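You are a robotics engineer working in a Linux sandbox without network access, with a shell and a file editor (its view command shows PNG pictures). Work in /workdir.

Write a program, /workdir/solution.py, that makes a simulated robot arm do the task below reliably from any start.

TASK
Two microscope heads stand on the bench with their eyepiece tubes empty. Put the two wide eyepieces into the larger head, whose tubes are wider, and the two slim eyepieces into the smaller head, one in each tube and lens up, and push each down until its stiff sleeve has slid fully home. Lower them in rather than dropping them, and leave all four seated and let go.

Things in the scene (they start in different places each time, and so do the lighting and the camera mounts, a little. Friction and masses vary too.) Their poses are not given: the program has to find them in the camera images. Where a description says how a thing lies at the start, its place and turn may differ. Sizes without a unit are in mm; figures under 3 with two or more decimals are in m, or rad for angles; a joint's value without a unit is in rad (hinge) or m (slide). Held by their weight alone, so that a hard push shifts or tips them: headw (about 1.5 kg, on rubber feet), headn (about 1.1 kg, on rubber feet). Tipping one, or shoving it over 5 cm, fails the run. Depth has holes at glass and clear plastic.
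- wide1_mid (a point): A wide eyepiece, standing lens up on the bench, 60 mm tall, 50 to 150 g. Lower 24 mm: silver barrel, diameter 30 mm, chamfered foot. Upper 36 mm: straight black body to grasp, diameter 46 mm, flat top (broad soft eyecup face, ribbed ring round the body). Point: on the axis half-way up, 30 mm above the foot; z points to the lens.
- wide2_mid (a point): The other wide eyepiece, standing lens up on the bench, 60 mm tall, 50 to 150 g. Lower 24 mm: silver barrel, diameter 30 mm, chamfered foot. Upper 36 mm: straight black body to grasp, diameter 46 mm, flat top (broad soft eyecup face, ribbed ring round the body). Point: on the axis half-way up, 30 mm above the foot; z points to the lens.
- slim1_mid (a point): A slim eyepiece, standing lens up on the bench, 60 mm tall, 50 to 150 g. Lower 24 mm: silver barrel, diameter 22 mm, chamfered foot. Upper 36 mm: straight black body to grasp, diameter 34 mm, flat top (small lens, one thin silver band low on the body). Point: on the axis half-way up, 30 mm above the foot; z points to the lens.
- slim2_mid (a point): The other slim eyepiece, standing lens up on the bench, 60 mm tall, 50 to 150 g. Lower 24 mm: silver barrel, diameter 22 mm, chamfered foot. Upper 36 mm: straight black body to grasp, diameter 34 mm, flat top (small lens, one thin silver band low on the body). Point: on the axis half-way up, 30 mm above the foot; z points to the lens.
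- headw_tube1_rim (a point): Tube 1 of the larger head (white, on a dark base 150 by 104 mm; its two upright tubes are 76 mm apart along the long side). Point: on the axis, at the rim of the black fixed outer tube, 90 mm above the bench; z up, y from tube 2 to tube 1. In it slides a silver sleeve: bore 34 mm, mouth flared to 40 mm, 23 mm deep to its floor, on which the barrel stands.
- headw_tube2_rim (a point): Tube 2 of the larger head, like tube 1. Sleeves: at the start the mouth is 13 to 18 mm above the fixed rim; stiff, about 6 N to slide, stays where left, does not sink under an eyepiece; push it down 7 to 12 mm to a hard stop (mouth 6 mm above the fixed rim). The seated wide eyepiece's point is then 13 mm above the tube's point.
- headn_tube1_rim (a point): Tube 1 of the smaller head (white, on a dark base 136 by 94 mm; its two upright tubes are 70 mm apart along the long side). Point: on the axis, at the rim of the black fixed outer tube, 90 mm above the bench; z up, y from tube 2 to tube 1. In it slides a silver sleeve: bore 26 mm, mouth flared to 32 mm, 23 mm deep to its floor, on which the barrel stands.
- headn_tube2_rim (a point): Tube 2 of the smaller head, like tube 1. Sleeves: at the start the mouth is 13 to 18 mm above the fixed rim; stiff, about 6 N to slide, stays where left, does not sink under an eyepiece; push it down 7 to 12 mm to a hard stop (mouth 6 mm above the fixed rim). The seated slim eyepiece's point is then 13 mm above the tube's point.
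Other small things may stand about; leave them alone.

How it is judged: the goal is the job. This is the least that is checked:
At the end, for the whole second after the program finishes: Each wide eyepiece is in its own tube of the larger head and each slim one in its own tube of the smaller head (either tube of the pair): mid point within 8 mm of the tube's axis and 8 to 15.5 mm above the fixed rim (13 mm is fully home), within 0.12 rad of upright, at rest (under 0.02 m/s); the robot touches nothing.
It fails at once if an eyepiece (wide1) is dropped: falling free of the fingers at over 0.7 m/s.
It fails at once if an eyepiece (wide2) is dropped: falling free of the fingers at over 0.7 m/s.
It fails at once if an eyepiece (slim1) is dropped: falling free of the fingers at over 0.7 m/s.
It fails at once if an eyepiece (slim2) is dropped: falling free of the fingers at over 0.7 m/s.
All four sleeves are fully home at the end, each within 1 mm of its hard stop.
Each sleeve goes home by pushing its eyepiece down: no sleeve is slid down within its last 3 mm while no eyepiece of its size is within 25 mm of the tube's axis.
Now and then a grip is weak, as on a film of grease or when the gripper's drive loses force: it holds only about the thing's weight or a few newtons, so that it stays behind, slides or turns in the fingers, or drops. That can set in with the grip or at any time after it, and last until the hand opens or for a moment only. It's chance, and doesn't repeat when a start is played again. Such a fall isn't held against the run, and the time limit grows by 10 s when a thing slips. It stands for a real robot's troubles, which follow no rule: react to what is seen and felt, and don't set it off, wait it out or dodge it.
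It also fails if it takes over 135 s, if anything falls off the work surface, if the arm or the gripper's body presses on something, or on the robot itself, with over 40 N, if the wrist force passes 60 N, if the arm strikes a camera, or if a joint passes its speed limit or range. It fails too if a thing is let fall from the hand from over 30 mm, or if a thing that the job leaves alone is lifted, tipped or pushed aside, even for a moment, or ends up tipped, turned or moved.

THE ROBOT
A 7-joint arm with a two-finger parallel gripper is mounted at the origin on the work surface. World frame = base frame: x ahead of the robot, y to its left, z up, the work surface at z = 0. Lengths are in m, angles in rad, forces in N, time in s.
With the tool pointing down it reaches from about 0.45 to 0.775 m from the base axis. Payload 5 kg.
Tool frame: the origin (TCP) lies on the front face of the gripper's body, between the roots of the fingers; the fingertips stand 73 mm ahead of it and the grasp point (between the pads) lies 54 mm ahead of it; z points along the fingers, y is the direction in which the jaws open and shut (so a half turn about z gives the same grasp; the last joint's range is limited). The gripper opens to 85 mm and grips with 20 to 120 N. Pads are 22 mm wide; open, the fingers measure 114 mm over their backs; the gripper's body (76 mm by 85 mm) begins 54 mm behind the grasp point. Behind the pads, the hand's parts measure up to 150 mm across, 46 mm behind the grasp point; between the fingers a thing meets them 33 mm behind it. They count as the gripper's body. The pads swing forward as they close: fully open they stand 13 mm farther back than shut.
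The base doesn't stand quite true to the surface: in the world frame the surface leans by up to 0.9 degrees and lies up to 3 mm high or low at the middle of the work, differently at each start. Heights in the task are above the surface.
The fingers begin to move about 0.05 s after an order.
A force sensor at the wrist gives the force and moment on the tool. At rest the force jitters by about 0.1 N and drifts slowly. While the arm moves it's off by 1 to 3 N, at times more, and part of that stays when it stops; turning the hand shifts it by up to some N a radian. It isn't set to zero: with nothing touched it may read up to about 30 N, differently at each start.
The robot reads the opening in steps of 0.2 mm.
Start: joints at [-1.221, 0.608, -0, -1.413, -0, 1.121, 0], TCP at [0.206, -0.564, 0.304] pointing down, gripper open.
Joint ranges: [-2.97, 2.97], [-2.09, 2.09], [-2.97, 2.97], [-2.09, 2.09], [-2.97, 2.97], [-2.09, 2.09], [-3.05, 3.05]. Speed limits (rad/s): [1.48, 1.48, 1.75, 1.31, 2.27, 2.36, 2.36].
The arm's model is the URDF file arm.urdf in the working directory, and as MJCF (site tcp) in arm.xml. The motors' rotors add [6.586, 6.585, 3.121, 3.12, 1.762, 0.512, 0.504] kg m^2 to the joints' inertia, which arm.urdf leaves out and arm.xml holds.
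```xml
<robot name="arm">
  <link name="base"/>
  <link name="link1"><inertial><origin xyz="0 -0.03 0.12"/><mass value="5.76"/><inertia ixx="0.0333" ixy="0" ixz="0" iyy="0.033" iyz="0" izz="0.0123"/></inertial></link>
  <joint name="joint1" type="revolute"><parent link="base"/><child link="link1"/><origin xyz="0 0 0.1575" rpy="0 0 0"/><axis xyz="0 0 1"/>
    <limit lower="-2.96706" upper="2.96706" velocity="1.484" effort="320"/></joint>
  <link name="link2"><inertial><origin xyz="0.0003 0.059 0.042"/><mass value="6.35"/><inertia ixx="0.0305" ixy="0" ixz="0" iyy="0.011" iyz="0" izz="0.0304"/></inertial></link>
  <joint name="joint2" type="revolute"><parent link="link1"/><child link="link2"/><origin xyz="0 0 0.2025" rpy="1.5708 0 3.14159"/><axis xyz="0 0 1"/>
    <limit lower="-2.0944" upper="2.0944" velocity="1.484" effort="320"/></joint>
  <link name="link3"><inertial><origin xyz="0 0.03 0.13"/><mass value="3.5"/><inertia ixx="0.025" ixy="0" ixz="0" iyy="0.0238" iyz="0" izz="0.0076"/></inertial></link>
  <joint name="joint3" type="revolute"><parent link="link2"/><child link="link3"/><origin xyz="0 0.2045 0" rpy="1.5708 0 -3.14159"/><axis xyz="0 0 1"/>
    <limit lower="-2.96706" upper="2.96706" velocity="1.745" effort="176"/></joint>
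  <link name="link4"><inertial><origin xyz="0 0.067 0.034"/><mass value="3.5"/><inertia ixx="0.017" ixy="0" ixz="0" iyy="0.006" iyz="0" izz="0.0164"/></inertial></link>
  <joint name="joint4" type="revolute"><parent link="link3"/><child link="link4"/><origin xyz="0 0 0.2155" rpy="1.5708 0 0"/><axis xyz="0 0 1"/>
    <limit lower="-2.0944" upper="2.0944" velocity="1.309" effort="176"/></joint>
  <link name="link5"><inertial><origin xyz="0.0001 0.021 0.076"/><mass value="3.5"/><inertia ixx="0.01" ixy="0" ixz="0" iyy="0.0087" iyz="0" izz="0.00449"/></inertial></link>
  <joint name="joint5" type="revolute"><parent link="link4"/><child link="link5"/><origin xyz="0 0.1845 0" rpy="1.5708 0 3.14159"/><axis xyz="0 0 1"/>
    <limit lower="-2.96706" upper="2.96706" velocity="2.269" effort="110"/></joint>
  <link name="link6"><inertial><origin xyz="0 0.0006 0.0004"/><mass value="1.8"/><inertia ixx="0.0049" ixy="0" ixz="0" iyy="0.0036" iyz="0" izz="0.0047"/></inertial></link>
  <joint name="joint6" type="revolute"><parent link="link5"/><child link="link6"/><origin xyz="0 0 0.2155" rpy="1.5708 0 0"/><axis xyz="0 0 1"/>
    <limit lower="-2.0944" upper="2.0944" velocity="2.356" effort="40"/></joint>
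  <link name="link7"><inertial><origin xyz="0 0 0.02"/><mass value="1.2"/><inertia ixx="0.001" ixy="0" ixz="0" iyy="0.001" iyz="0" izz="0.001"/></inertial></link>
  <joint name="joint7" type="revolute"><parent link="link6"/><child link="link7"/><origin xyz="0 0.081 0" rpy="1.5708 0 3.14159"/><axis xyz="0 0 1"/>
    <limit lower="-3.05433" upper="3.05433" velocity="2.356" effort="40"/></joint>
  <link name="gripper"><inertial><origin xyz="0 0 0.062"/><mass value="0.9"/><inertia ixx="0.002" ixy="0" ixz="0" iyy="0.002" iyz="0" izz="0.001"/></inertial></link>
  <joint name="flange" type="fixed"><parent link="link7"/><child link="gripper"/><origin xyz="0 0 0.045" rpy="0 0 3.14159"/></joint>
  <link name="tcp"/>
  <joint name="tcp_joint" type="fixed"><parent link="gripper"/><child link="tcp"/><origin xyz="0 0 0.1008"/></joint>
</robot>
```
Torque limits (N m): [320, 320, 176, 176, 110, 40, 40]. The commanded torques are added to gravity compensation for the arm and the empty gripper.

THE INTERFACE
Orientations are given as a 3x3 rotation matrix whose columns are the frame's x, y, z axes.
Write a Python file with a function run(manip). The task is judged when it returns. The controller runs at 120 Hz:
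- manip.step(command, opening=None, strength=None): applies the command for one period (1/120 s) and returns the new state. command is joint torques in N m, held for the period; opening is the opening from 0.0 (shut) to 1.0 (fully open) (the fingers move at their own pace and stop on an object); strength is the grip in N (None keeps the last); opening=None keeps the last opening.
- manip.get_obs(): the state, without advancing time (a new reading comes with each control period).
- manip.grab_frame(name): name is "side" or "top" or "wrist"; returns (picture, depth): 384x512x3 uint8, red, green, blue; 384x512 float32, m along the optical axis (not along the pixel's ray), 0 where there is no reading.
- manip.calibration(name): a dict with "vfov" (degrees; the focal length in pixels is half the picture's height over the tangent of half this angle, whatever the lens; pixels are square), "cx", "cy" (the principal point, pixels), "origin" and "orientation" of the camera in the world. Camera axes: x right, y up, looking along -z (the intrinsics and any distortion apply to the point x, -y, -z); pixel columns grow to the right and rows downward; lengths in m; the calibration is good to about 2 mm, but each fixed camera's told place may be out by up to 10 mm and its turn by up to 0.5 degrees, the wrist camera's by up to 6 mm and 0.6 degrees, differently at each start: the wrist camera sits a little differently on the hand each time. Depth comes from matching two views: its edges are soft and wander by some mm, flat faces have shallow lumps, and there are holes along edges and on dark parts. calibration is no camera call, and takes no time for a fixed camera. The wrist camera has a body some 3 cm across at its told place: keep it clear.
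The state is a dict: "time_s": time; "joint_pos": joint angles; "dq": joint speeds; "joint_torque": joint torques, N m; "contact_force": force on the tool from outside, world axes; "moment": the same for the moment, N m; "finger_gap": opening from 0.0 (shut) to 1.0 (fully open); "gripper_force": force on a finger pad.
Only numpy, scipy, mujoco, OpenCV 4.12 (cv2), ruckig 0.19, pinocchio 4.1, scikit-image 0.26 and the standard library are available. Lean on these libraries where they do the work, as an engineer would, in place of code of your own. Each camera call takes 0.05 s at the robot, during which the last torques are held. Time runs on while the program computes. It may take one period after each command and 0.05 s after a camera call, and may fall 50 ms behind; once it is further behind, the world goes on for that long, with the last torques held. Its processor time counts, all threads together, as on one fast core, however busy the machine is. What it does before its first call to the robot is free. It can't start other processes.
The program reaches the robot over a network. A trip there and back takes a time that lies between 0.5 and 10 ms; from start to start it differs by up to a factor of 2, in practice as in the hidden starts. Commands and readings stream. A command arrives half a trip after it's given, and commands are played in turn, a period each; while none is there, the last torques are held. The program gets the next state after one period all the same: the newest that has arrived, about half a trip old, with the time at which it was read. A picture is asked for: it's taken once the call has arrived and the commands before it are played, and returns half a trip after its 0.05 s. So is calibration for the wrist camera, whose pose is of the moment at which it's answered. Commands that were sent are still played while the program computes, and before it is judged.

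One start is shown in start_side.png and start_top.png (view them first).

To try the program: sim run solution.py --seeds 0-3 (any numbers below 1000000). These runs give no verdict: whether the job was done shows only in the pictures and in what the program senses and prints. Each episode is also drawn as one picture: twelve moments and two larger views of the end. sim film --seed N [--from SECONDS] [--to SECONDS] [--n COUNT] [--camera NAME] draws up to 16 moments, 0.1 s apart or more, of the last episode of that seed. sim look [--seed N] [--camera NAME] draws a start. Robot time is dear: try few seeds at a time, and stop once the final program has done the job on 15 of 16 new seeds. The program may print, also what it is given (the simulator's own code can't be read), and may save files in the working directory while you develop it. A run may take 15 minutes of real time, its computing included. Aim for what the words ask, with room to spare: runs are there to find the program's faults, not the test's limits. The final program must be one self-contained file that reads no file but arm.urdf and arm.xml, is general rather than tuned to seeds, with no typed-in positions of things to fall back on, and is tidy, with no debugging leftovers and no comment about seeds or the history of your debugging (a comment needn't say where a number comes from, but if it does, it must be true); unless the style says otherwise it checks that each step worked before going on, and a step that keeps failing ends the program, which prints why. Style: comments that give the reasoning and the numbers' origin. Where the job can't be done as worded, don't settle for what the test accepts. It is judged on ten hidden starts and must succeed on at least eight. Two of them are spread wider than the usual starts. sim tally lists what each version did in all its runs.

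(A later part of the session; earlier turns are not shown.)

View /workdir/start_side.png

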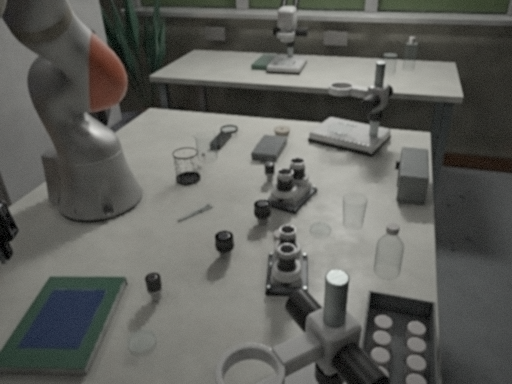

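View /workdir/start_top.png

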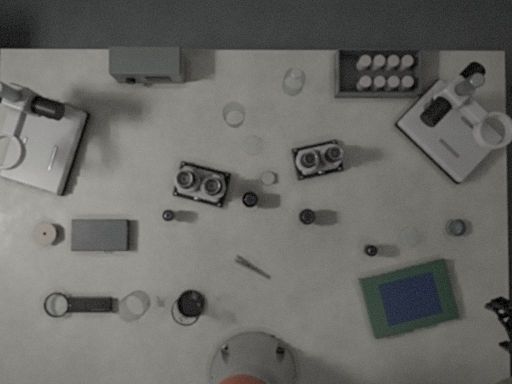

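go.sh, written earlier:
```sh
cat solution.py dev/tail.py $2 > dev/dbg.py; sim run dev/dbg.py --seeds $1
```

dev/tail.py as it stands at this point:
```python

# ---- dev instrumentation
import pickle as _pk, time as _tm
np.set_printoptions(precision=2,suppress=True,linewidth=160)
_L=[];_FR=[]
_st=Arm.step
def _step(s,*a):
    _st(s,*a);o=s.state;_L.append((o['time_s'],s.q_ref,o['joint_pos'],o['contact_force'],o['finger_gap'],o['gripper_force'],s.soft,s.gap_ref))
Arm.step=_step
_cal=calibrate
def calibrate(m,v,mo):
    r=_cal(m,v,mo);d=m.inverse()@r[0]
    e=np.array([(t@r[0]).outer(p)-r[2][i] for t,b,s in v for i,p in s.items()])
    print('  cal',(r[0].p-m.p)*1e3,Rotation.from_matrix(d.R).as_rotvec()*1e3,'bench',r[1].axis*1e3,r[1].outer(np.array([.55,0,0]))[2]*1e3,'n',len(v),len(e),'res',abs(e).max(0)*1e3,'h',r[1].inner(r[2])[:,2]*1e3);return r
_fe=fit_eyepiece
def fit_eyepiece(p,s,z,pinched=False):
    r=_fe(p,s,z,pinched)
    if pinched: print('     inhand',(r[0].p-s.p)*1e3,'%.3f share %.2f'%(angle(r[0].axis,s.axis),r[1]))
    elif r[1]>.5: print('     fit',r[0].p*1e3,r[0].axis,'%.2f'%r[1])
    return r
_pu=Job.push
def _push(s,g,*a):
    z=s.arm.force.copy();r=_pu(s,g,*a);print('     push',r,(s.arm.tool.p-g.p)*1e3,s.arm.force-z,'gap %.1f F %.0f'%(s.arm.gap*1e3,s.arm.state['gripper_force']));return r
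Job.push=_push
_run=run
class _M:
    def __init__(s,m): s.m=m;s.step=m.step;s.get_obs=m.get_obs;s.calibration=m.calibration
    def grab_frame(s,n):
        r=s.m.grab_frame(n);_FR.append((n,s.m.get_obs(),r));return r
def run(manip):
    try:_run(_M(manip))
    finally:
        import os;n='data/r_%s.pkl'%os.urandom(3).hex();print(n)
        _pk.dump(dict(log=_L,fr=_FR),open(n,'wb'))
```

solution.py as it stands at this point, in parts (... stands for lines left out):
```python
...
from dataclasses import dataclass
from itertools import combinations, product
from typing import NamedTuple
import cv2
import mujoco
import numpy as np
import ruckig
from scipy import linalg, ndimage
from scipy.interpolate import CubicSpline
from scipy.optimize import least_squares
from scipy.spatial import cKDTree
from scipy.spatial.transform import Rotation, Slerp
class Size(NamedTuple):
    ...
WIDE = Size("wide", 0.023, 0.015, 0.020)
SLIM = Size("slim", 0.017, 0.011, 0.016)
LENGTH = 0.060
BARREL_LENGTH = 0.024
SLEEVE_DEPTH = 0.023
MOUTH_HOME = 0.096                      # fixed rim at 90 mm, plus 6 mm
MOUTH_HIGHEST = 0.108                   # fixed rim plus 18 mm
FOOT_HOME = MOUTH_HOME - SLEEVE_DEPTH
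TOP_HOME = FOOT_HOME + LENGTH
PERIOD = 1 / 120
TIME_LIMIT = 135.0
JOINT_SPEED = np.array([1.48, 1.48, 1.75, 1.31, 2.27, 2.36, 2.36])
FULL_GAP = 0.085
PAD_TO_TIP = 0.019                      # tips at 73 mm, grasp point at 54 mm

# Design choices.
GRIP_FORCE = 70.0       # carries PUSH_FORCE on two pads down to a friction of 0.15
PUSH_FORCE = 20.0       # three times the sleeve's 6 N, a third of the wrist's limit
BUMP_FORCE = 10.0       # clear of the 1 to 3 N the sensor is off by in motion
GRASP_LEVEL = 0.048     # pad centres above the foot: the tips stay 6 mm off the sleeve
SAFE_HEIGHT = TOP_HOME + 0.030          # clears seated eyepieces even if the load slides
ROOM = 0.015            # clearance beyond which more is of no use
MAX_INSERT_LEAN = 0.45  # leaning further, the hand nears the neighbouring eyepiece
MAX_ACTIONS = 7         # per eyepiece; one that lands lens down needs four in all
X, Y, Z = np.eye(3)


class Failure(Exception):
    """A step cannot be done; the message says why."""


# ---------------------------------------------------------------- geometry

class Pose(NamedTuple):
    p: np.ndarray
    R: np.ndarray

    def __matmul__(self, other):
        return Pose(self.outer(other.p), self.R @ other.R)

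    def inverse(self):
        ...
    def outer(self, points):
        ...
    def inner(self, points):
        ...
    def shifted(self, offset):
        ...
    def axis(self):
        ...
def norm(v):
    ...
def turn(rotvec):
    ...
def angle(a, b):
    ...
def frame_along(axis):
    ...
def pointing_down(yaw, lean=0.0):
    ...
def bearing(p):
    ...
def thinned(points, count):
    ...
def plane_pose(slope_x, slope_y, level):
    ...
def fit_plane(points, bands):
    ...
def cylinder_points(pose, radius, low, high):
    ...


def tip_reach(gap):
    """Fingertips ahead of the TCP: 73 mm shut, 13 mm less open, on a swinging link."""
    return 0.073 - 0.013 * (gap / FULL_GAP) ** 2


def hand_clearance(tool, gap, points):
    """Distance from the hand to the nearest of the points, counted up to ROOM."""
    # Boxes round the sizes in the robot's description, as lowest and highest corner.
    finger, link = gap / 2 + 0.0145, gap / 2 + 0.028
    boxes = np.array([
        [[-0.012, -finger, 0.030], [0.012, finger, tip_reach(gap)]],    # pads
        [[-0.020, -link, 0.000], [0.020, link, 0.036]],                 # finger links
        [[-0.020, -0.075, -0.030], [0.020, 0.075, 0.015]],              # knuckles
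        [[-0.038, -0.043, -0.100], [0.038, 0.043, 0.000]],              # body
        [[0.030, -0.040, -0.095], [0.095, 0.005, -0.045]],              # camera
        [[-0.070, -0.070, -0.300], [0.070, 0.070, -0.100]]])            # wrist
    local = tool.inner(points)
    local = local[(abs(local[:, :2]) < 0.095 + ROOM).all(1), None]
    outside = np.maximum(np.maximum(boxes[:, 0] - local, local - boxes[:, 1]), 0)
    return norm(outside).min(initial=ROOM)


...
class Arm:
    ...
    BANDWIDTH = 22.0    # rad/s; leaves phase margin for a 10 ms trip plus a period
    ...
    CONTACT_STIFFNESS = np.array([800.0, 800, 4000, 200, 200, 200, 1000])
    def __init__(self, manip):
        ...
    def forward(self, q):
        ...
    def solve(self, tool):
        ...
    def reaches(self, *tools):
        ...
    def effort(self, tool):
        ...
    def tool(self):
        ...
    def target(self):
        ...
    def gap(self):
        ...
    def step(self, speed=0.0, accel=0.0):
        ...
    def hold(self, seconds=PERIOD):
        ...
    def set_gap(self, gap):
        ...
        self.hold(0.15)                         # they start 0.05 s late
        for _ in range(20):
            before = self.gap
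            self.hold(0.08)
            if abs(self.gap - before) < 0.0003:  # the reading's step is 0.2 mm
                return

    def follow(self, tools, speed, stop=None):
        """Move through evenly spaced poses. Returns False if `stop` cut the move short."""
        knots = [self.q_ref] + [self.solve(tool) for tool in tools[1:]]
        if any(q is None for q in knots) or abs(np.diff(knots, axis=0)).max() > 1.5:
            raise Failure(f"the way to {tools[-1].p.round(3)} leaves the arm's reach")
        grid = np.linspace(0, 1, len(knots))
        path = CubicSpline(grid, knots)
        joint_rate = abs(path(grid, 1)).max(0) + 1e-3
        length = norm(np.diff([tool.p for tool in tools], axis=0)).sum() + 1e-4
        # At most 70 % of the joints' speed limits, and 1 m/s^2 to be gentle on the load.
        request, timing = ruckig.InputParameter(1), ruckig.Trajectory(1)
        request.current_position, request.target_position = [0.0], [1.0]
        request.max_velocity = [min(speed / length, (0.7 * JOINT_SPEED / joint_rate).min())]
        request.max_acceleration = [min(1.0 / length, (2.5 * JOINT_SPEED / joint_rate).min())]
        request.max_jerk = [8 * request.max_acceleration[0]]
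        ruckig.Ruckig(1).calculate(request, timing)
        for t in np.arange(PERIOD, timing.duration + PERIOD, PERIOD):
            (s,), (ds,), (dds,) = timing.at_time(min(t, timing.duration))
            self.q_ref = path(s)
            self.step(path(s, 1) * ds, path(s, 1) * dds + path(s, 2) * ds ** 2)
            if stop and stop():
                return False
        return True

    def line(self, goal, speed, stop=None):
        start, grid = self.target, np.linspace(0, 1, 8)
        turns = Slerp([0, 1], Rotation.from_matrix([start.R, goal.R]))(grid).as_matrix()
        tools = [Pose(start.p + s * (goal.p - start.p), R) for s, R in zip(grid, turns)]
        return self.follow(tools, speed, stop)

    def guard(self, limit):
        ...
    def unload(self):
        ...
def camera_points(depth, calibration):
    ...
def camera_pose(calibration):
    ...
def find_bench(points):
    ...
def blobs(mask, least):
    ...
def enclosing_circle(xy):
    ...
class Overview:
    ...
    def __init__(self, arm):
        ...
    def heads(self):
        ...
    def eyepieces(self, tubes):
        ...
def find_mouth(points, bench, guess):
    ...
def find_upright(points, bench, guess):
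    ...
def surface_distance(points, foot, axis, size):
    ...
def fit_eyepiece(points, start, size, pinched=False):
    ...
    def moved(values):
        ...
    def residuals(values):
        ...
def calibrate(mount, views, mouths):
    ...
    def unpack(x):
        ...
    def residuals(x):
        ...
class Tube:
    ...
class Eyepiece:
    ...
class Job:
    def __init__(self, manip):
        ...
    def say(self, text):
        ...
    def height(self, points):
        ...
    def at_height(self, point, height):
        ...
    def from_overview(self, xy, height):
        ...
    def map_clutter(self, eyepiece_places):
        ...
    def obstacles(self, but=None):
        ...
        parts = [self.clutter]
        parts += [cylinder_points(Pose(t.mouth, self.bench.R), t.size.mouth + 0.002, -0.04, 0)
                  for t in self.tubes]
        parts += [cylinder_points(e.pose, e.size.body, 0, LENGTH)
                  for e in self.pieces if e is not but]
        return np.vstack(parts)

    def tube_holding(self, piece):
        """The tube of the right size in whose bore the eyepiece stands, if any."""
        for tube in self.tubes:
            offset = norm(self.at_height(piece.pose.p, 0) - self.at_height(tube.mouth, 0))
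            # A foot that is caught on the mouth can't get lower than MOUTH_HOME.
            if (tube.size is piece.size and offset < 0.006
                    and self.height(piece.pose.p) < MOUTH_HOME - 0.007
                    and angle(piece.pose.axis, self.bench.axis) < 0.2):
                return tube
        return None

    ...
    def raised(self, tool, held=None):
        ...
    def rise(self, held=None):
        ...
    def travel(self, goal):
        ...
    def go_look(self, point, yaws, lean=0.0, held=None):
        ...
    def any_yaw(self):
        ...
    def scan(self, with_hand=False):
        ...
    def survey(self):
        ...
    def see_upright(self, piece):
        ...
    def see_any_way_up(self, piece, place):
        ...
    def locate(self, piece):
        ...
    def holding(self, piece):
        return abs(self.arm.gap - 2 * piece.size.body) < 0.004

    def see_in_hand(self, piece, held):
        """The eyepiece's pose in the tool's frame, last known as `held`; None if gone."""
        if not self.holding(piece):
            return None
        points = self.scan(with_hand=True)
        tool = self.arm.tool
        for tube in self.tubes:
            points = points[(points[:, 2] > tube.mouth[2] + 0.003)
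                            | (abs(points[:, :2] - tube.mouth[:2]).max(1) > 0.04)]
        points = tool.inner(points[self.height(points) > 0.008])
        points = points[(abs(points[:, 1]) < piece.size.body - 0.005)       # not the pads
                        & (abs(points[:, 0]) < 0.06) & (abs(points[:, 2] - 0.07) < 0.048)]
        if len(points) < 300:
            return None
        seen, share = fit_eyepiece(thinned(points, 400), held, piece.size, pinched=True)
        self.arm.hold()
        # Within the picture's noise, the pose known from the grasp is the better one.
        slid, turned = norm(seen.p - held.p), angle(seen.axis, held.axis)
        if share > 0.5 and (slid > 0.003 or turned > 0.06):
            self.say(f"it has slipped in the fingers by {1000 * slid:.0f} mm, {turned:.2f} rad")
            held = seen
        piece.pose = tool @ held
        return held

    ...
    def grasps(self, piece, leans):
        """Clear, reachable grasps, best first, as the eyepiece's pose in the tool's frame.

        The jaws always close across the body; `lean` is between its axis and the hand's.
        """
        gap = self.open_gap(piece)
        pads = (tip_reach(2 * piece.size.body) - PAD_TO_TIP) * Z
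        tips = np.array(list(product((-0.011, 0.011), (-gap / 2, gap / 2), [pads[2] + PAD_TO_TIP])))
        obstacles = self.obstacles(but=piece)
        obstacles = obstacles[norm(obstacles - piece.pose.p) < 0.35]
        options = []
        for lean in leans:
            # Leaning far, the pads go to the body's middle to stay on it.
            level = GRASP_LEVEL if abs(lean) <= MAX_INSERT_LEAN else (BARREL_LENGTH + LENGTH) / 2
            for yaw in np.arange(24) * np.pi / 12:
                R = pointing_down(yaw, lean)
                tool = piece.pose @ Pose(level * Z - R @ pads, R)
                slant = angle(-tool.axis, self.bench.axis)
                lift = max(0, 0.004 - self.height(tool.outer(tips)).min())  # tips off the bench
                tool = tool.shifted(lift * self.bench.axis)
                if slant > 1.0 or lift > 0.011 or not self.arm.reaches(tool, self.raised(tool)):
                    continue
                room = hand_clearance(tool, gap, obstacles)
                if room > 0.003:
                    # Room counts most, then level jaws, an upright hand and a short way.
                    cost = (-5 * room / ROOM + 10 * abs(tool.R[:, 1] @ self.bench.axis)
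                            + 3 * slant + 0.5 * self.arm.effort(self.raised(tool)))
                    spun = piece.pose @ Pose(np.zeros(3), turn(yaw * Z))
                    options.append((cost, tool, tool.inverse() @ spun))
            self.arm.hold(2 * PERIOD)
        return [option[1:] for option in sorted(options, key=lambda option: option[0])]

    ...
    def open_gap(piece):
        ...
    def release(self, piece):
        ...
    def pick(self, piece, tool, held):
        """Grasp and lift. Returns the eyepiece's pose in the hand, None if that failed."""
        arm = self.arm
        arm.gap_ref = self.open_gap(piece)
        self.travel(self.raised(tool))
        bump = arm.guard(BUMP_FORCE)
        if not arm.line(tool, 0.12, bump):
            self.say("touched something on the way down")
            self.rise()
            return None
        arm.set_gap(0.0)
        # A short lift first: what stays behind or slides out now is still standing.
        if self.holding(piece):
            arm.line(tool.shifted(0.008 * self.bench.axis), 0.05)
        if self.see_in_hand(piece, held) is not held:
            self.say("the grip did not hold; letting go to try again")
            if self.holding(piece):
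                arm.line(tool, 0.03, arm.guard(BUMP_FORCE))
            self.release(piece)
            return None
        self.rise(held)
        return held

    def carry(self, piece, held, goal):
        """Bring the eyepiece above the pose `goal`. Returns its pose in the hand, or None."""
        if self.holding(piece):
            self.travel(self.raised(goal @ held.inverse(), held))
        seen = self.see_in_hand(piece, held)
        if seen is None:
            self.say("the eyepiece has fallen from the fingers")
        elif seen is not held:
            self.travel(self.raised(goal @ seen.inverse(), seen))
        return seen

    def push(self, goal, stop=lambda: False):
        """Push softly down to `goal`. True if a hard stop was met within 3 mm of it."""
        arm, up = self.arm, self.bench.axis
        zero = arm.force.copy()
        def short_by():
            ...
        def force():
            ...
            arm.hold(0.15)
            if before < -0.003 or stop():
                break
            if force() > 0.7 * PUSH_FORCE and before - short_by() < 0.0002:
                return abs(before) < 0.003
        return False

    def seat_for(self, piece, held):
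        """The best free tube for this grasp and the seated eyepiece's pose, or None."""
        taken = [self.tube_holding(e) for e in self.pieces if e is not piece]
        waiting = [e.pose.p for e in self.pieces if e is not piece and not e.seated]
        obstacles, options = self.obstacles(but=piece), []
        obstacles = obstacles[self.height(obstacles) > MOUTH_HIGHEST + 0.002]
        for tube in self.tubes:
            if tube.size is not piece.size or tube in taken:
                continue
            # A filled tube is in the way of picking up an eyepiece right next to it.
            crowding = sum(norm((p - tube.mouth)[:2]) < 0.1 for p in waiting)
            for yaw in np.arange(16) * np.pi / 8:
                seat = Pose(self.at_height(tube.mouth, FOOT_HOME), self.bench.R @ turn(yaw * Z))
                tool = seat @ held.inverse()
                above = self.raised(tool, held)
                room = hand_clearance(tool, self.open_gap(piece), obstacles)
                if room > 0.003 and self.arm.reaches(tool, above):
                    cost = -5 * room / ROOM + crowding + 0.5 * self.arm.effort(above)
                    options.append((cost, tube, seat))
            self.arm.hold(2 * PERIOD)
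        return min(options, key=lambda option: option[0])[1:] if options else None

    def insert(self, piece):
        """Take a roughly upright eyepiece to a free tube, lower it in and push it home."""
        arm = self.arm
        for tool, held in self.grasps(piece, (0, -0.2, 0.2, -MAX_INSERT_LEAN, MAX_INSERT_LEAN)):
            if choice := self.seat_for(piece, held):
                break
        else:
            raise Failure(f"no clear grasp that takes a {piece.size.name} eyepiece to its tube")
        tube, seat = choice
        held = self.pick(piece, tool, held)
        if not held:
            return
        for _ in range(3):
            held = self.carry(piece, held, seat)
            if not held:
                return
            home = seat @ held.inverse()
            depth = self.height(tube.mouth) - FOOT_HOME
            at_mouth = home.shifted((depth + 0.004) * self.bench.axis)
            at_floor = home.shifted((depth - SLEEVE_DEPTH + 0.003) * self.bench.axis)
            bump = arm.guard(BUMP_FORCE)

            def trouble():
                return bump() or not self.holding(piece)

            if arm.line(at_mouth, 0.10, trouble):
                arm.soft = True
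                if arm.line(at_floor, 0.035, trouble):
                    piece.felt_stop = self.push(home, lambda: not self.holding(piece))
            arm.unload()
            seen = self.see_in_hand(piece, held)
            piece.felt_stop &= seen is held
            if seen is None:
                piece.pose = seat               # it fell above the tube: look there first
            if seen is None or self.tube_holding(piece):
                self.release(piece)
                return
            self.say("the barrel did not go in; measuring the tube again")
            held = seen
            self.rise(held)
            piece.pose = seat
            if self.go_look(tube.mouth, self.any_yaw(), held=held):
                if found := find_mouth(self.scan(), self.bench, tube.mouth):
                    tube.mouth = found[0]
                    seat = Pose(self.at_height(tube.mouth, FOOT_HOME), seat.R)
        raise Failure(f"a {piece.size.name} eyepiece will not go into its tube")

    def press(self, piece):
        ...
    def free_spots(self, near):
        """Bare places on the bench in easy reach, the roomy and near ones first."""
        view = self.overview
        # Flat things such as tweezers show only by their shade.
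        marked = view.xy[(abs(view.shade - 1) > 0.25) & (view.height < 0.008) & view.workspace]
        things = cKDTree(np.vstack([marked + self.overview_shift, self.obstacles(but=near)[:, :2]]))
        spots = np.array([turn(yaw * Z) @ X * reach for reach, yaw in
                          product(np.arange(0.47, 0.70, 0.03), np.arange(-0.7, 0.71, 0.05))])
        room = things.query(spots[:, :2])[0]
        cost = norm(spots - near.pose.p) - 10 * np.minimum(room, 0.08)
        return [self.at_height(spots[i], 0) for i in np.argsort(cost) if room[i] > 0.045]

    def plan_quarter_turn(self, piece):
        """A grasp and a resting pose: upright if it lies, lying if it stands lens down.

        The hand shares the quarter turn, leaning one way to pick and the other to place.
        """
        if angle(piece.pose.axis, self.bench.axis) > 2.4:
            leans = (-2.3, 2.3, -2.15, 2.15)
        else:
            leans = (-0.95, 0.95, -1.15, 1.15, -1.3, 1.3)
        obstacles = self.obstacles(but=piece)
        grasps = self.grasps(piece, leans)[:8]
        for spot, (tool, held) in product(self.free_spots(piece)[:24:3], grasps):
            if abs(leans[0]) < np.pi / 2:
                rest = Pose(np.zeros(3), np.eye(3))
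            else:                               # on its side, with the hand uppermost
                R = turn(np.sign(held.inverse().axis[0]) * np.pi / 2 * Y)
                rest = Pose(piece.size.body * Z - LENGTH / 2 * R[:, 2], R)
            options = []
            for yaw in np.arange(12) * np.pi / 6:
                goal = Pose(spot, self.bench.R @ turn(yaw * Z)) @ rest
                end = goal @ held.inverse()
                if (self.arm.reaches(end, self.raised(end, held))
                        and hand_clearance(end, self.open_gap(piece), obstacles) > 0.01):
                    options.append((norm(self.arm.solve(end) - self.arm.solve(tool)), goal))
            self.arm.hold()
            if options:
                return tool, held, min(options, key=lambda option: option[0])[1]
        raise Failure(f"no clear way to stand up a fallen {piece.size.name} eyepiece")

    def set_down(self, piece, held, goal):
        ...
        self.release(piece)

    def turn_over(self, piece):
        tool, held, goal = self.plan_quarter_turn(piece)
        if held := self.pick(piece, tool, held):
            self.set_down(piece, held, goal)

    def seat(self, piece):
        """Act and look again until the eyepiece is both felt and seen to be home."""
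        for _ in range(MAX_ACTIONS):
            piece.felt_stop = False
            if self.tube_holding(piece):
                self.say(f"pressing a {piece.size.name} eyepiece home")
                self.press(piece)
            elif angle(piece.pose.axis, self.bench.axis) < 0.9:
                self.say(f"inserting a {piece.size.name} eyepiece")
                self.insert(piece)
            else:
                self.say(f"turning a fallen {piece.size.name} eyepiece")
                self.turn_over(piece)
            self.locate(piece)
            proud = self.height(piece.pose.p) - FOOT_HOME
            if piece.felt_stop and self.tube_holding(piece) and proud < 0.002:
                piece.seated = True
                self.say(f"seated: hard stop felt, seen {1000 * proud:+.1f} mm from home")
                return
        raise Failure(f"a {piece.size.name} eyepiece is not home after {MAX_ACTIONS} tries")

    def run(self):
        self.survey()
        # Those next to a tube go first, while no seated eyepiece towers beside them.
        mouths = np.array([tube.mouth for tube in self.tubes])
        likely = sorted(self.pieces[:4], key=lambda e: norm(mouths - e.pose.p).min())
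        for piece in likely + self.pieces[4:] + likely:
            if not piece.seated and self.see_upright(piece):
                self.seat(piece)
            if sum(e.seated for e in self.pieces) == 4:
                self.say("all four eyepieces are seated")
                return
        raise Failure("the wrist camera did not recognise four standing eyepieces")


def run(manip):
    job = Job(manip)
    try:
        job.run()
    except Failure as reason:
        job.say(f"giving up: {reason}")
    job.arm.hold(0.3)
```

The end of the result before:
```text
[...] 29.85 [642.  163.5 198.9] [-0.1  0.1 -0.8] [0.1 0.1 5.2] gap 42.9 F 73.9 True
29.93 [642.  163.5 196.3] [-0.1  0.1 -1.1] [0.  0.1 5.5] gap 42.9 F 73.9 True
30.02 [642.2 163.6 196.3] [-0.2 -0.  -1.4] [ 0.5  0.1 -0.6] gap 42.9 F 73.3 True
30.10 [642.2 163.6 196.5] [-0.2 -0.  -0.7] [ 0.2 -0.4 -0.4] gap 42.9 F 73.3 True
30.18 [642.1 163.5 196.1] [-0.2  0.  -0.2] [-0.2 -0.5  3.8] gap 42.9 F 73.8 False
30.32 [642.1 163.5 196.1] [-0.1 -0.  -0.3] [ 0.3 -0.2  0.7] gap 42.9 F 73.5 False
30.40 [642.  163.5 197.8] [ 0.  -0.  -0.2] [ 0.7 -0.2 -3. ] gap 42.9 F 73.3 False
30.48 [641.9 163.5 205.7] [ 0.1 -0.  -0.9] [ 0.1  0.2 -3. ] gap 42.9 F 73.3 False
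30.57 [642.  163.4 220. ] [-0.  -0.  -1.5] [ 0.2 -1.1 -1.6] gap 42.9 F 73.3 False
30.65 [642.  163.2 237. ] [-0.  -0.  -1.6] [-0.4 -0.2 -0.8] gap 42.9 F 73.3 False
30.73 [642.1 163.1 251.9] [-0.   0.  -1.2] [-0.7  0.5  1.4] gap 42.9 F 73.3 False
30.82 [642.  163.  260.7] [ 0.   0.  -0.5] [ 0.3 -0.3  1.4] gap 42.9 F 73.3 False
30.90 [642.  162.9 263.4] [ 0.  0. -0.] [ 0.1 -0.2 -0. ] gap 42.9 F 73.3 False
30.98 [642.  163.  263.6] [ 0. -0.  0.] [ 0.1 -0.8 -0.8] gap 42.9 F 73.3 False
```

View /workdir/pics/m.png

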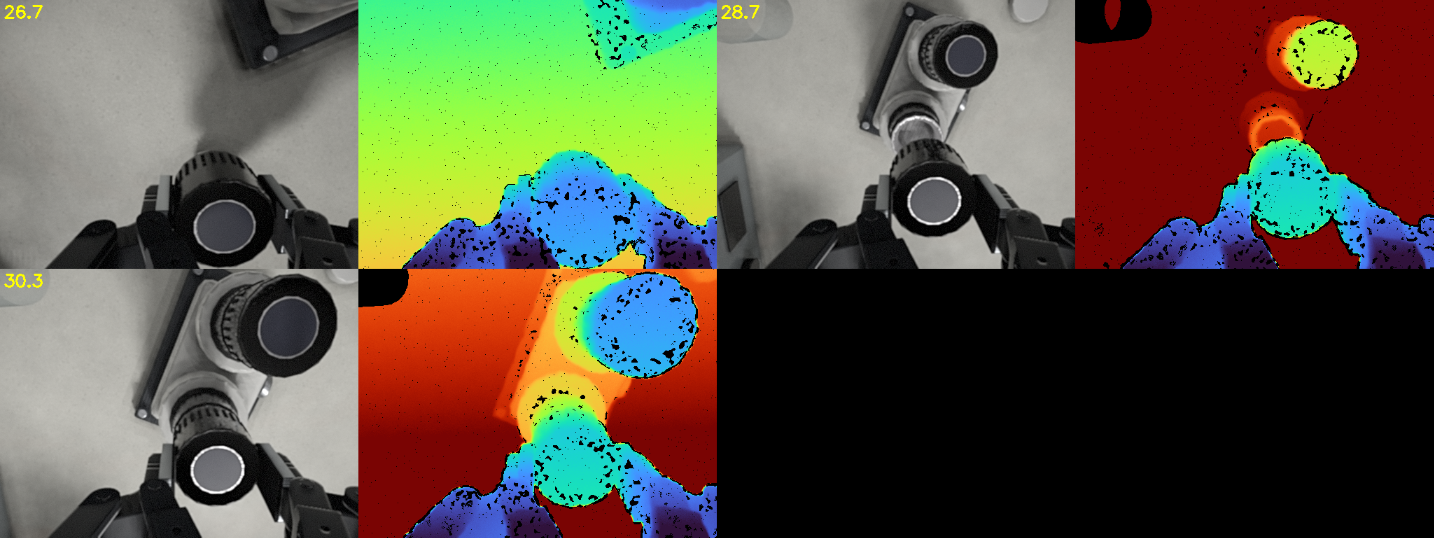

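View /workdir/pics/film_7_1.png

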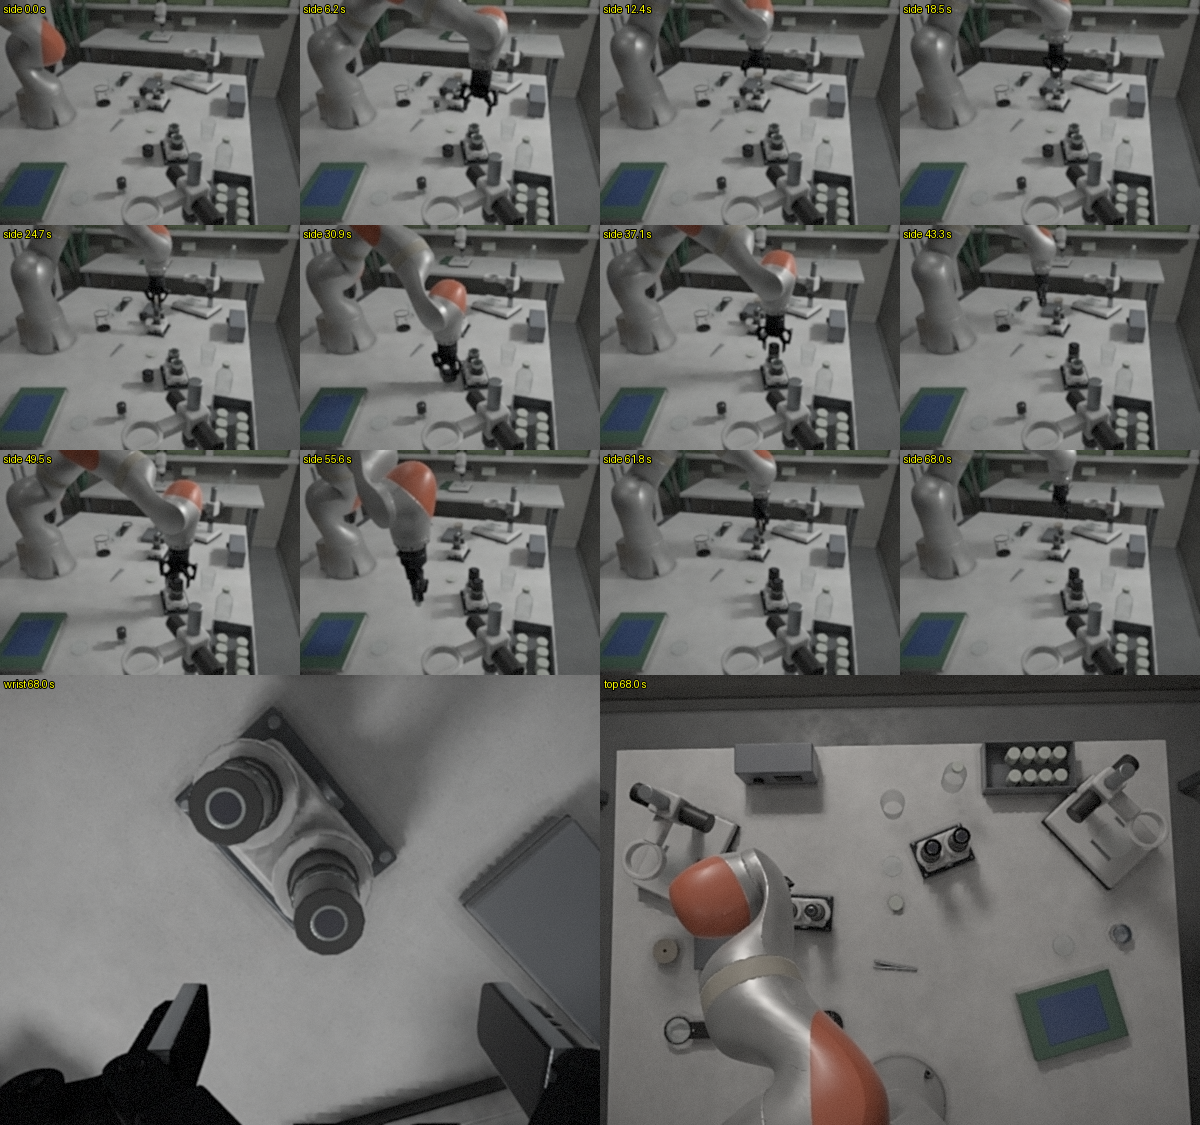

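```bash
cd /workdir; cat > dev/ed.py <<'E'
s=open('solution.py').read()
def rep(a,b):
    global s
    assert s.count(a)==1,(s.count(a),a)
    s=s.replace(a,b)
def between(a,b,new):
    global s
    assert s.count(a)==1,(s.count(a),a)
    i=s.index(a);j=s.index(b,i);s=s[:i]+new+s[j:]
def save(): open('solution.py','w').write(s)
E
cat > dev/e1.py <<'E'
from ed import *
rep("TIME_LIMIT = 135.0\n","")
rep("MAX_ACTIONS = 7         # per eyepiece; one that lands lens down needs four in all","MAX_ACTIONS = 9         # per eyepiece; one that lands lens down needs four at least")
rep('''the message says why."""
''','''the message says why."""


class Blocked(Failure):
    """An eyepiece can't be got at now, though it may be once its neighbours are gone."""
''')
between("    def follow(self","        knots =",'''    def close_on(self, width):
        """Close slowly: the pads swing forward, and a snap would ram the load downwards."""
        for self.gap_ref in np.arange(self.gap, width - 0.005, -0.05 * PERIOD):
            self.step()
        self.set_gap(0.0)

    def grip_weak(self):
        return self.state["gripper_force"] < 0.6 * GRIP_FORCE

    def follow(self, tools, speed, stop=None, brake=None):
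        """Move through evenly spaced poses. Returns False if the move was cut short.

        The condition `stop` ends it at once, `brake` smoothly.
        """
''')
between("        for t in np.arange(PERIOD, timing","        start, grid",'''        t, braking = 0.0, False
        while t < timing.duration:
            t = min(t + PERIOD, timing.duration)
            (s,), (ds,), (dds,) = timing.at_time(t)
            self.q_ref = path(s)
            self.step(path(s, 1) * ds, path(s, 1) * dds + path(s, 2) * ds ** 2)
            if stop and stop():
                return False
            if brake and not braking and brake():
                request.current_position, request.current_velocity = [s], [ds]
                request.current_acceleration = [dds]
                request.control_interface = ruckig.ControlInterface.Velocity
                ruckig.Ruckig(1).calculate(request, timing)
                t, braking = 0.0, True
        return not braking

    def line(self, goal, speed, stop=None, brake=None):
''')
rep("self.follow(tools, speed, stop)","self.follow(tools, speed, stop, brake)")
rep('''        for self.gap_ref in np.arange(self.gap, width - 0.005, -0.05 * PERIOD):
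''','''        for gap in np.arange(self.gap, width - 0.005, -0.05 * PERIOD):
            self.gap_ref = gap
''')
rep('''        return abs(self.arm.gap - 2 * piece.size.body) < 0.004
''','''        """The gap matches the body; the pads give, so it reads up to 3 mm less."""
        return -0.007 < self.arm.gap - 2 * piece.size.body < 0.003
''')
between("        seen, share = fit_eyepiece(thinned","        # Within the picture",'''        points, fits = thinned(points, 300), []
        # The fit is local, so it starts from more and more slipped poses until one suits.
        for swing, slide in product((0, -0.6, 0.6, -1.2, 1.2), (0, 0.012, 0.024)):
            pivot, R = (tip_reach(self.arm.gap) - PAD_TO_TIP / 2) * Z, turn(swing * Y)
            start = Pose(pivot - R @ pivot, R) @ held.shifted(slide * Z)
            fits.append(fit_eyepiece(points, start, piece.size, pinched=True))
            self.arm.hold()
            if fits[-1][1] > 0.85:
                break
        seen, share = max(fits, key=lambda fit: fit[1])
''')
between("        arm.set_gap(0.0)\n        # A short lift","    def seat_for",'''        arm.close_on(2 * piece.size.body)
        # A short lift first: what stays behind or slides out now is still standing.
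        if (self.holding(piece)
                and arm.line(tool.shifted(0.008 * self.bench.axis), 0.05, brake=arm.grip_weak)
                and self.see_in_hand(piece, held) is held
                and arm.line(self.raised(tool, held), 0.25, brake=arm.grip_weak)):
            return held
        self.say("the grip is not holding; putting the eyepiece back to grasp it anew")
        origin = tool @ held
        if seen := self.see_in_hand(piece, held):
            sag = self.height(origin.p) - self.height(tool.outer(seen.p))
            self.lower(piece, tool.shifted(sag * self.bench.axis))
        piece.pose = origin
        self.release(piece)
        return None

    def lower(self, piece, end):
        """Lower the hand to about `end`, until the eyepiece is felt to rest or is lost."""
        arm, up = self.arm, self.bench.axis
        bump = arm.guard(BUMP_FORCE)
        arm.soft = True
        # The slow stretch is long enough for a load that slides on the way down.
        near = end.shifted(0.02 * up)
        if (self.height(arm.target.p) < self.height(near.p)
                or arm.line(near, 0.12, bump, lambda: not self.holding(piece))):
            arm.line(end.shifted(-0.004 * up), 0.02, lambda: bump() or not self.holding(piece))
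        arm.unload()

    def push(self, goal, stop=lambda: False):
        """Push softly down to `goal`. True if a hard stop was met about there."""
        arm, up = self.arm, self.bench.axis
        zero = arm.force.copy()
        # The force is set by the spring's stretch; the sensor's reading spikes on impact.
        stretch = PUSH_FORCE / Arm.CONTACT_STIFFNESS[2]
        overrun = 0.003         # fingers that slide this far are still clear of the sleeve

        def above(pose):
            return (arm.tool.p - pose.p) @ up

        arm.line(goal.shifted(-(stretch + overrun) * up), 0.014,
                 lambda: above(arm.target) > stretch or above(goal) < -overrun or stop())
        if above(goal) < -overrun or stop():
            return False
        arm.hold(0.1)
        before = arm.tool
        arm.hold(0.15)
        # A sleeve that has not moved at all would leave the hand 7 mm or more too high.
        return bool((arm.force - zero) @ up > 0.7 * PUSH_FORCE and abs(above(before)) < 0.0002
                    and above(goal) < 0.005)

''')
between("        for tool, held in self.grasps(piece, (0,","            home = seat @",'''        for tool, held in self.grasps(piece, (0, -0.2, 0.2, -MAX_INSERT_LEAN, MAX_INSERT_LEAN))[:20]:
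            if choice := self.seat_for(piece, held):
                break
        else:
            raise Blocked(f"no clear grasp that takes a {piece.size.name} eyepiece to its tube")
        held = self.pick(piece, tool, held)
        if not held:
            return
        for _ in range(5):
            tube, seat = choice
            seen = self.carry(piece, held, seat)
            if not seen:
                return
            if seen is not held:
                turned, held = angle(seen.axis, held.axis), seen
                if turned > 0.15:               # the hand must lean: check for room anew
                    if choice := self.seat_for(piece, held):
                        continue
                    break
''')
between("            piece.pose = seat\n            if self.go_look","    def press",'''            if self.go_look(tube.mouth, self.any_yaw(), held=held):
                if found := find_mouth(self.scan(), self.bench, tube.mouth):
                    tube.mouth = found[0]
                    choice = tube, Pose(self.at_height(tube.mouth, FOOT_HOME), seat.R)
        self.set_down(piece, held)

''')
rep('''    def lower(self, piece, end):''','''    def carry(self, piece, held, goal):
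        """Bring the eyepiece above the pose `goal`. Returns its pose in the hand, or None."""
        self.travel(self.raised(goal @ held.inverse(), held))
        seen = self.see_in_hand(piece, held)
        if seen is None:
            self.say("the eyepiece has fallen from the fingers")
            piece.pose = goal
        return seen

    def lower(self, piece, end):''')
between("    def plan_quarter_turn","    def seat(self",'''    def resting_pose(self, piece, held, upright, spots):
        """Where an eyepiece so held can be stood, or laid, on the bench; None if nowhere."""
        if upright:
            rest = Pose(np.zeros(3), np.eye(3))
        else:                                   # on its side, with the hand uppermost
            R = turn(np.sign(held.inverse().axis[0] or 1) * np.pi / 2 * Y)
            rest = Pose(piece.size.body * Z - LENGTH / 2 * R[:, 2], R)
        obstacles = self.obstacles(but=piece)
        for spot in spots:
            options = []
            for yaw in np.arange(12) * np.pi / 6:
                goal = Pose(spot, self.bench.R @ turn(yaw * Z)) @ rest
                end = goal @ held.inverse()
                above = self.raised(end, held)
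                if (angle(-end.axis, self.bench.axis) < MAX_SLANT and self.arm.reaches(end, above)
                        and hand_clearance(end, self.open_gap(piece), obstacles) > 0.01):
                    options.append((self.arm.effort(above), goal))
            self.arm.hold()
            if options:
                return min(options, key=lambda option: option[0])[1]
        return None

    def set_down(self, piece, held):
        """Put a held eyepiece on a free spot: upright if the grasp allows, else lying."""
        spots = self.free_spots(piece)
        for _ in range(3):
            goal = (self.resting_pose(piece, held, True, spots)
                    or self.resting_pose(piece, held, False, spots))
            if not goal:
                break
            seen = self.carry(piece, held, goal)
            if not seen:
                return
            turned, held = angle(seen.axis, held.axis), seen
            if turned < 0.15:
                self.lower(piece, goal @ held.inverse())
                piece.pose = goal
                self.release(piece)
                return
        raise Failure(f"no way to set down the {piece.size.name} eyepiece as it is held")

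    def turn_over(self, piece):
        """Turn an eyepiece a quarter: from lying to upright, or from lens down to lying.

        The hand shares out the turn, slanting one way to pick and the other to place.
        """
        lying = angle(piece.pose.axis, self.bench.axis) < 2.2
        spots = self.free_spots(piece)
        plans = [(True, (-0.9, 0.9, -1.1, 1.1))] if lying else []
        # Hemmed in, a lying one is taken from straight above and first moved to the open.
        plans.append((False, (-np.pi / 2, np.pi / 2) if lying else (-2.3, 2.3, -2.5, 2.5)))
        for upright, leans in plans:
            for tool, held in self.grasps(piece, leans)[:6]:
                if self.resting_pose(piece, held, upright, spots):
                    if held := self.pick(piece, tool, held):
                        self.set_down(piece, held)
                    return
        raise Blocked(f"no clear way to stand up a fallen {piece.size.name} eyepiece")

''')
rep("        return [self.at_height(spots[i], 0) for i in np.argsort(cost) if room[i] > 0.045]","        return [self.at_height(spots[i], 0) for i in np.argsort(cost)[:30:3] if room[i] > 0.045]")
rep('"""Bare places on','"""Some bare places on')
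rep("slant > 1.0","slant > MAX_SLANT")
rep("MAX_ACTIONS = 9","MAX_SLANT = 1.15        # from the vertical; beyond it the wrist nears the bench\nMAX_ACTIONS = 9")
between("        for piece in likely + self","def run(manip)",'''        obstacle = Failure("the wrist camera did not recognise four standing eyepieces")
        for piece in 2 * (likely + self.pieces[4:]):
            if not piece.seated and (self.see_upright(piece) or piece.identified):
                try:
                    self.seat(piece)
                except Blocked as reason:
                    self.say(reason)
                    obstacle = reason
            if sum(e.seated for e in self.pieces) == 4:
                self.say("all four eyepieces are seated")
                return
        raise obstacle


''')
rep('''            if piece.felt_stop and self.tube_holding(piece) and proud < 0.002:''','''            # Touch tells that the stop is reached; the camera's heights are good to 1 or 2 mm.
            if piece.felt_stop and self.tube_holding(piece) and proud < 0.003:''')
# bench clearance of the slanted hand
between("def hand_clearance","    local = tool.inner(points)\n    local = local[(abs(local[:, :2])",'''def hand_boxes(gap):
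    """Boxes round the sizes in the robot's description, as lowest and highest corner."""
    finger, link = gap / 2 + 0.0145, gap / 2 + 0.028
    return np.array([
        [[-0.012, -finger, 0.030], [0.012, finger, tip_reach(gap)]],    # pads
        [[-0.020, -link, 0.000], [0.020, link, 0.036]],                 # finger links
        [[-0.020, -0.075, -0.030], [0.020, 0.075, 0.015]],              # knuckles
        [[-0.038, -0.043, -0.100], [0.038, 0.043, 0.000]],              # body
        [[0.030, -0.040, -0.095], [0.095, 0.005, -0.045]],              # camera
        [[-0.070, -0.070, -0.300], [0.070, 0.070, -0.100]]])            # wrist


def hand_corners(gap):
    """Corners of the hand's boxes, without the pads."""
    return np.array([corner for box in hand_boxes(gap)[1:] for corner in product(*box.T)])


def hand_clearance(tool, gap, points):
    """Distance from the hand to the nearest of the points, counted up to ROOM."""
    boxes = hand_boxes(gap)
''')
rep('''    def tube_holding(self''','''    def room(self, tool, gap, obstacles):
        """The hand's clearance from the obstacles and, but for its pads, from the bench."""
        return min(hand_clearance(tool, gap, obstacles),
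                   self.height(tool.outer(hand_corners(gap))).min())

    def tube_holding(self''')
rep("room = hand_clearance(tool, gap, obstacles)\n","room = self.room(tool, gap, obstacles)\n")
rep("and hand_clearance(end, self.open_gap(piece), obstacles) > 0.01","and self.room(end, self.open_gap(piece), obstacles) > 0.01")
save()
E
python dev/e1.py; cat >> dev/tail.py <<'E'
_pick=Job.pick
def _p(s,piece,tool,held):
    print('     pick at',piece.pose.p*1e3,'room %.1f slant %.2f'%(1e3*s.room(tool,s.open_gap(piece),s.obstacles(but=piece)),angle(-tool.axis,Z)));return _pick(s,piece,tool,held)
Job.pick=_p
_run2=run
def run(manip):
    try:_run2(manip)
    finally:
        w=np.array([l[7]==0 and l[4]>.2 and l[5]<50 for l in _L]);lab,n=ndimage.label(w)
        for sl, in ndimage.find_objects(lab):
            if sl.stop-sl.start>20:print('  WEAK %.2f-%.2f F %.1f'%(_L[sl.start][0],_L[sl.stop-1][0],np.median([l[5] for l in _L[sl]])))
E
sed -i "s/if pinched: print/if pinched and r[1]>.9 and norm(r[0].p-s.p)<.002: pass\n    elif pinched: print/" dev/tail.py; time sh dev/go.sh 2-5
```

```text
seed 2: ran (66.68 s, 0.07 s of it while the program computed)
  peaks (forces smoothed over 0.04 s; joint_speed as a share of its limit): {'wrist_N': 25.57, 'joint_speed': 0.7}
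  printed:
      cal [ 3.23 -1.45  1.25] [-1.25  3.7   4.34] bench [ -2.12 -10.32 999.94] -1.098038198279171 n 8 16 res [0.29 0.26 0.49] h [106.5  106.33 104.69 103.48]
      13.1 s  inserting a slim eyepiece
         pick at [564.51 334.8    2.17] room 15.0 slant 0.01
      16.1 s  the grip is not holding; putting the eyepiece back to grasp it anew
      18.4 s  inserting a slim eyepiece
         pick at [564.99 334.53   2.13] room 15.0 slant 0.01
         push True [0.06 0.04 0.09] [-0.83 -0.1  21.17] gap 32.3 F 72
      29.3 s  seated: hard stop felt, seen -0.1 mm from home
      30.7 s  inserting a slim eyepiece
         pick at [413.63 112.27  -0.39] room 15.0 slant 0.01
         push True [-0.   -0.09  0.27] [-1.02  0.16 21.31] gap 32.3 F 71
      41.4 s  seated: hard stop felt, seen -0.2 mm from home
      42.4 s  inserting a wide eyepiece
         pick at [ 480.39 -244.63   -3.6 ] room 15.0 slant 0.01
         push True [-0.02 -0.02  0.64] [-0.77 -0.19 21.26] gap 44.3 F 73
      53.0 s  seated: hard stop felt, seen +0.3 mm from home
      54.3 s  inserting a wide eyepiece
         pick at [457.76 -67.19  -1.91] room 15.0 slant 0.01
         push True [0.02 0.03 0.61] [-0.83 -0.5  21.22] gap 44.3 F 73
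         inhand [-0.38 -0.    1.15] 0.007 share 0.85
         inhand [ -0.38   0.   -10.85] 0.007 share 0.85
         inhand [ -0.38   0.   -22.85] 0.007 share 0.85
         inhand [21.21 -0.    7.83] 0.607 share 0.85
         inhand [27.98  0.   -2.07] 0.607 share 0.85
         inhand [ 34.76   0.   -11.98] 0.607 share 0.85
         inhand [-21.96   0.     7.83] 0.593 share 0.85
         inhand [-28.74   0.    -2.07] 0.593 share 0.85
         inhand [  9.11   0.   -49.53] 0.951 share 0.51
         inhand [ -3.51   0.   -13.72] 0.391 share 0.57
         inhand [  7.67   0.   -18.07] 0.391 share 0.57
         inhand [ 18.86   0.   -22.42] 0.391 share 0.57
         inhand [  8.62  -0.   -12.03] 0.351 share 0.51
         inhand [ -2.57   0.   -16.38] 0.351 share 0.51
         inhand [-13.75   0.   -20.72] 0.351 share 0.51
      65.0 s  seated: hard stop felt, seen +0.2 mm from home
      65.0 s  all four eyepieces are seated
    data/r_21c56a.pkl
      WEAK 15.93-16.72 F 9.3
seed 3: ran (63.85 s, 0.07 s of it while the program computed)
  peaks (forces smoothed over 0.04 s; joint_speed as a share of its limit): {'wrist_N': 25.62, 'joint_speed': 0.7}
  printed:
      cal [-1.36 -1.86  2.25] [ 1.92 -4.13 -2.55] bench [-14.53  -4.29 999.89] -3.178975680811401 n 8 16 res [0.33 0.25 0.54] h [105.51 104.13 107.83 104.66]
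      13.2 s  inserting a slim eyepiece
         pick at [ 523.85 -350.62   -4.78] room 15.0 slant 0.02
         push True [ 0.02 -0.05  0.71] [-0.85 -0.17 20.9 ] gap 32.3 F 72
      24.7 s  seated: hard stop felt, seen +1.0 mm from home
      26.1 s  inserting a slim eyepiece
         pick at [427.43 -56.62  -4.89] room 15.0 slant 0.02
         push True [-0.    0.1   0.78] [-0.83 -0.05 20.68] gap 32.3 F 71
      37.0 s  seated: hard stop felt, seen +0.9 mm from home
      38.3 s  inserting a wide eyepiece
         pick at [505.86 155.6   -2.39] room 15.0 slant 0.02
         push True [-0.05  0.01  1.2 ] [-0.62  0.46 21.19] gap 44.3 F 73
      49.6 s  seated: hard stop felt, seen +1.3 mm from home
      51.3 s  inserting a wide eyepiece
         pick at [428.31 202.2   -3.32] room 15.0 slant 0.02
         push True [-0.05 -0.02  1.24] [-0.5   0.45 21.51] gap 44.3 F 73
      62.2 s  seated: hard stop felt, seen +1.2 mm from home
      62.2 s  all four eyepieces are seated
    data/r_e504e7.pkl
seed 4: ran (61.38 s, 0.11 s of it while the program computed)
  peaks (forces smoothed over 0.04 s; joint_speed as a share of its limit): {'wrist_N': 24.73, 'joint_speed': 0.7}
  printed:
      cal [-2.32 -0.89 -3.69] [ 2.19 -0.32 -6.34] bench [  9.24   2.61 999.95] 1.0094581250995491 n 8 16 res [0.25 0.28 0.48] h [106.02 106.67 105.09 102.71]
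      13.1 s  inserting a slim eyepiece
         pick at [503.94 -93.37   1.97] room 15.0 slant 0.01
         push True [0.01 0.01 0.69] [-0.8   0.4  20.99] gap 32.3 F 72
      24.0 s  seated: hard stop felt, seen +0.8 mm from home
      25.2 s  inserting a wide eyepiece
         pick at [494.29  56.05   1.87] room 15.0 slant 0.01
         push True [ 0.   -0.06  0.95] [-0.68 -0.24 21.28] gap 44.3 F 73
      35.2 s  seated: hard stop felt, seen +0.9 mm from home
      36.6 s  inserting a wide eyepiece
         pick at [ 446.01 -169.58    2.93] room 15.0 slant 0.01
         push True [0.08 0.09 1.02] [-1.08 -0.3  21.08] gap 44.3 F 73
      47.4 s  seated: hard stop felt, seen +1.0 mm from home
      48.8 s  inserting a slim eyepiece
         pick at [391.02 192.61   2.03] room 15.0 slant 0.01
         push True [ 0.02 -0.01  0.52] [-0.55  0.28 20.87] gap 32.3 F 71
      59.7 s  seated: hard stop felt, seen +0.5 mm from home
      59.7 s  all four eyepieces are seated
    data/r_330632.pkl
seed 5: ran (69.1 s, 0.07 s of it while the program computed)
  peaks (forces smoothed over 0.04 s; joint_speed as a share of its limit): {'wrist_N': 25.51, 'joint_speed': 0.7}
  printed:
      cal [-4.75 -2.77 -2.24] [-1.08  0.06  3.57] bench [  0.73 -12.9  999.92] -2.6659231959500476 n 8 16 res [0.16 0.3  0.55] h [106.95 103.49 103.68 107.93]
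      12.8 s  inserting a wide eyepiece
         pick at [575.51  72.44  -0.91] room 15.0 slant 0.01
         push True [ 0.02 -0.    1.29] [-0.9  -0.13 21.81] gap 44.3 F 73
      23.4 s  seated: hard stop felt, seen +1.3 mm from home
      24.9 s  inserting a slim eyepiece
         pick at [545.5  249.66   0.96] room 15.0 slant 0.01
      27.8 s  the grip is not holding; putting the eyepiece back to grasp it anew
      30.1 s  inserting a slim eyepiece
         pick at [546.08 250.17   0.95] room 15.0 slant 0.01
         push False [ 0.01  0.08 -3.08] [-0.06  0.24  8.  ] gap 33.7 F 13
         inhand [-1.25  0.   -4.08] 0.005 share 0.97
      38.4 s  it has slipped in the fingers by 4 mm, 0.01 rad
      40.1 s  pressing a slim eyepiece home
         push True [ 0.13 -0.08  2.33] [-0.69 -0.12 19.76] gap 18.0 F 10
      43.7 s  seated: hard stop felt, seen +0.9 mm from home
      45.4 s  inserting a wide eyepiece
         pick at [ 513.82 -320.56   -6.02] room 15.0 slant 0.01
         push True [-0.01 -0.04  1.21] [-0.6   0.03 20.86] gap 44.3 F 73
      55.5 s  seated: hard stop felt, seen +1.4 mm from home
      56.7 s  inserting a slim eyepiece
         pick at [ 408.08 -102.95   -3.56] room 15.0 slant 0.01
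         push True [ 0.01 -0.01  0.76] [-0.63 -0.21 21.16] gap 32.3 F 71
      67.4 s  seated: hard stop felt, seen +0.9 mm from home
      67.4 s  all four eyepieces are seated
    data/r_12121f.pkl
      WEAK 27.56-28.34 F 1.5
      WEAK 36.08-38.43 F 10.6
seed 2 drawn, picture: /workdir/pics/film_11_2.png
seed 3 drawn, picture: /workdir/pics/film_11_3.png
seed 4 drawn, picture: /workdir/pics/film_11_4.png
seed 5 drawn, picture: /workdir/pics/film_11_5.png
4 run

real	1m28.980s
user	0m0.026s
sys	0m0.011s
```

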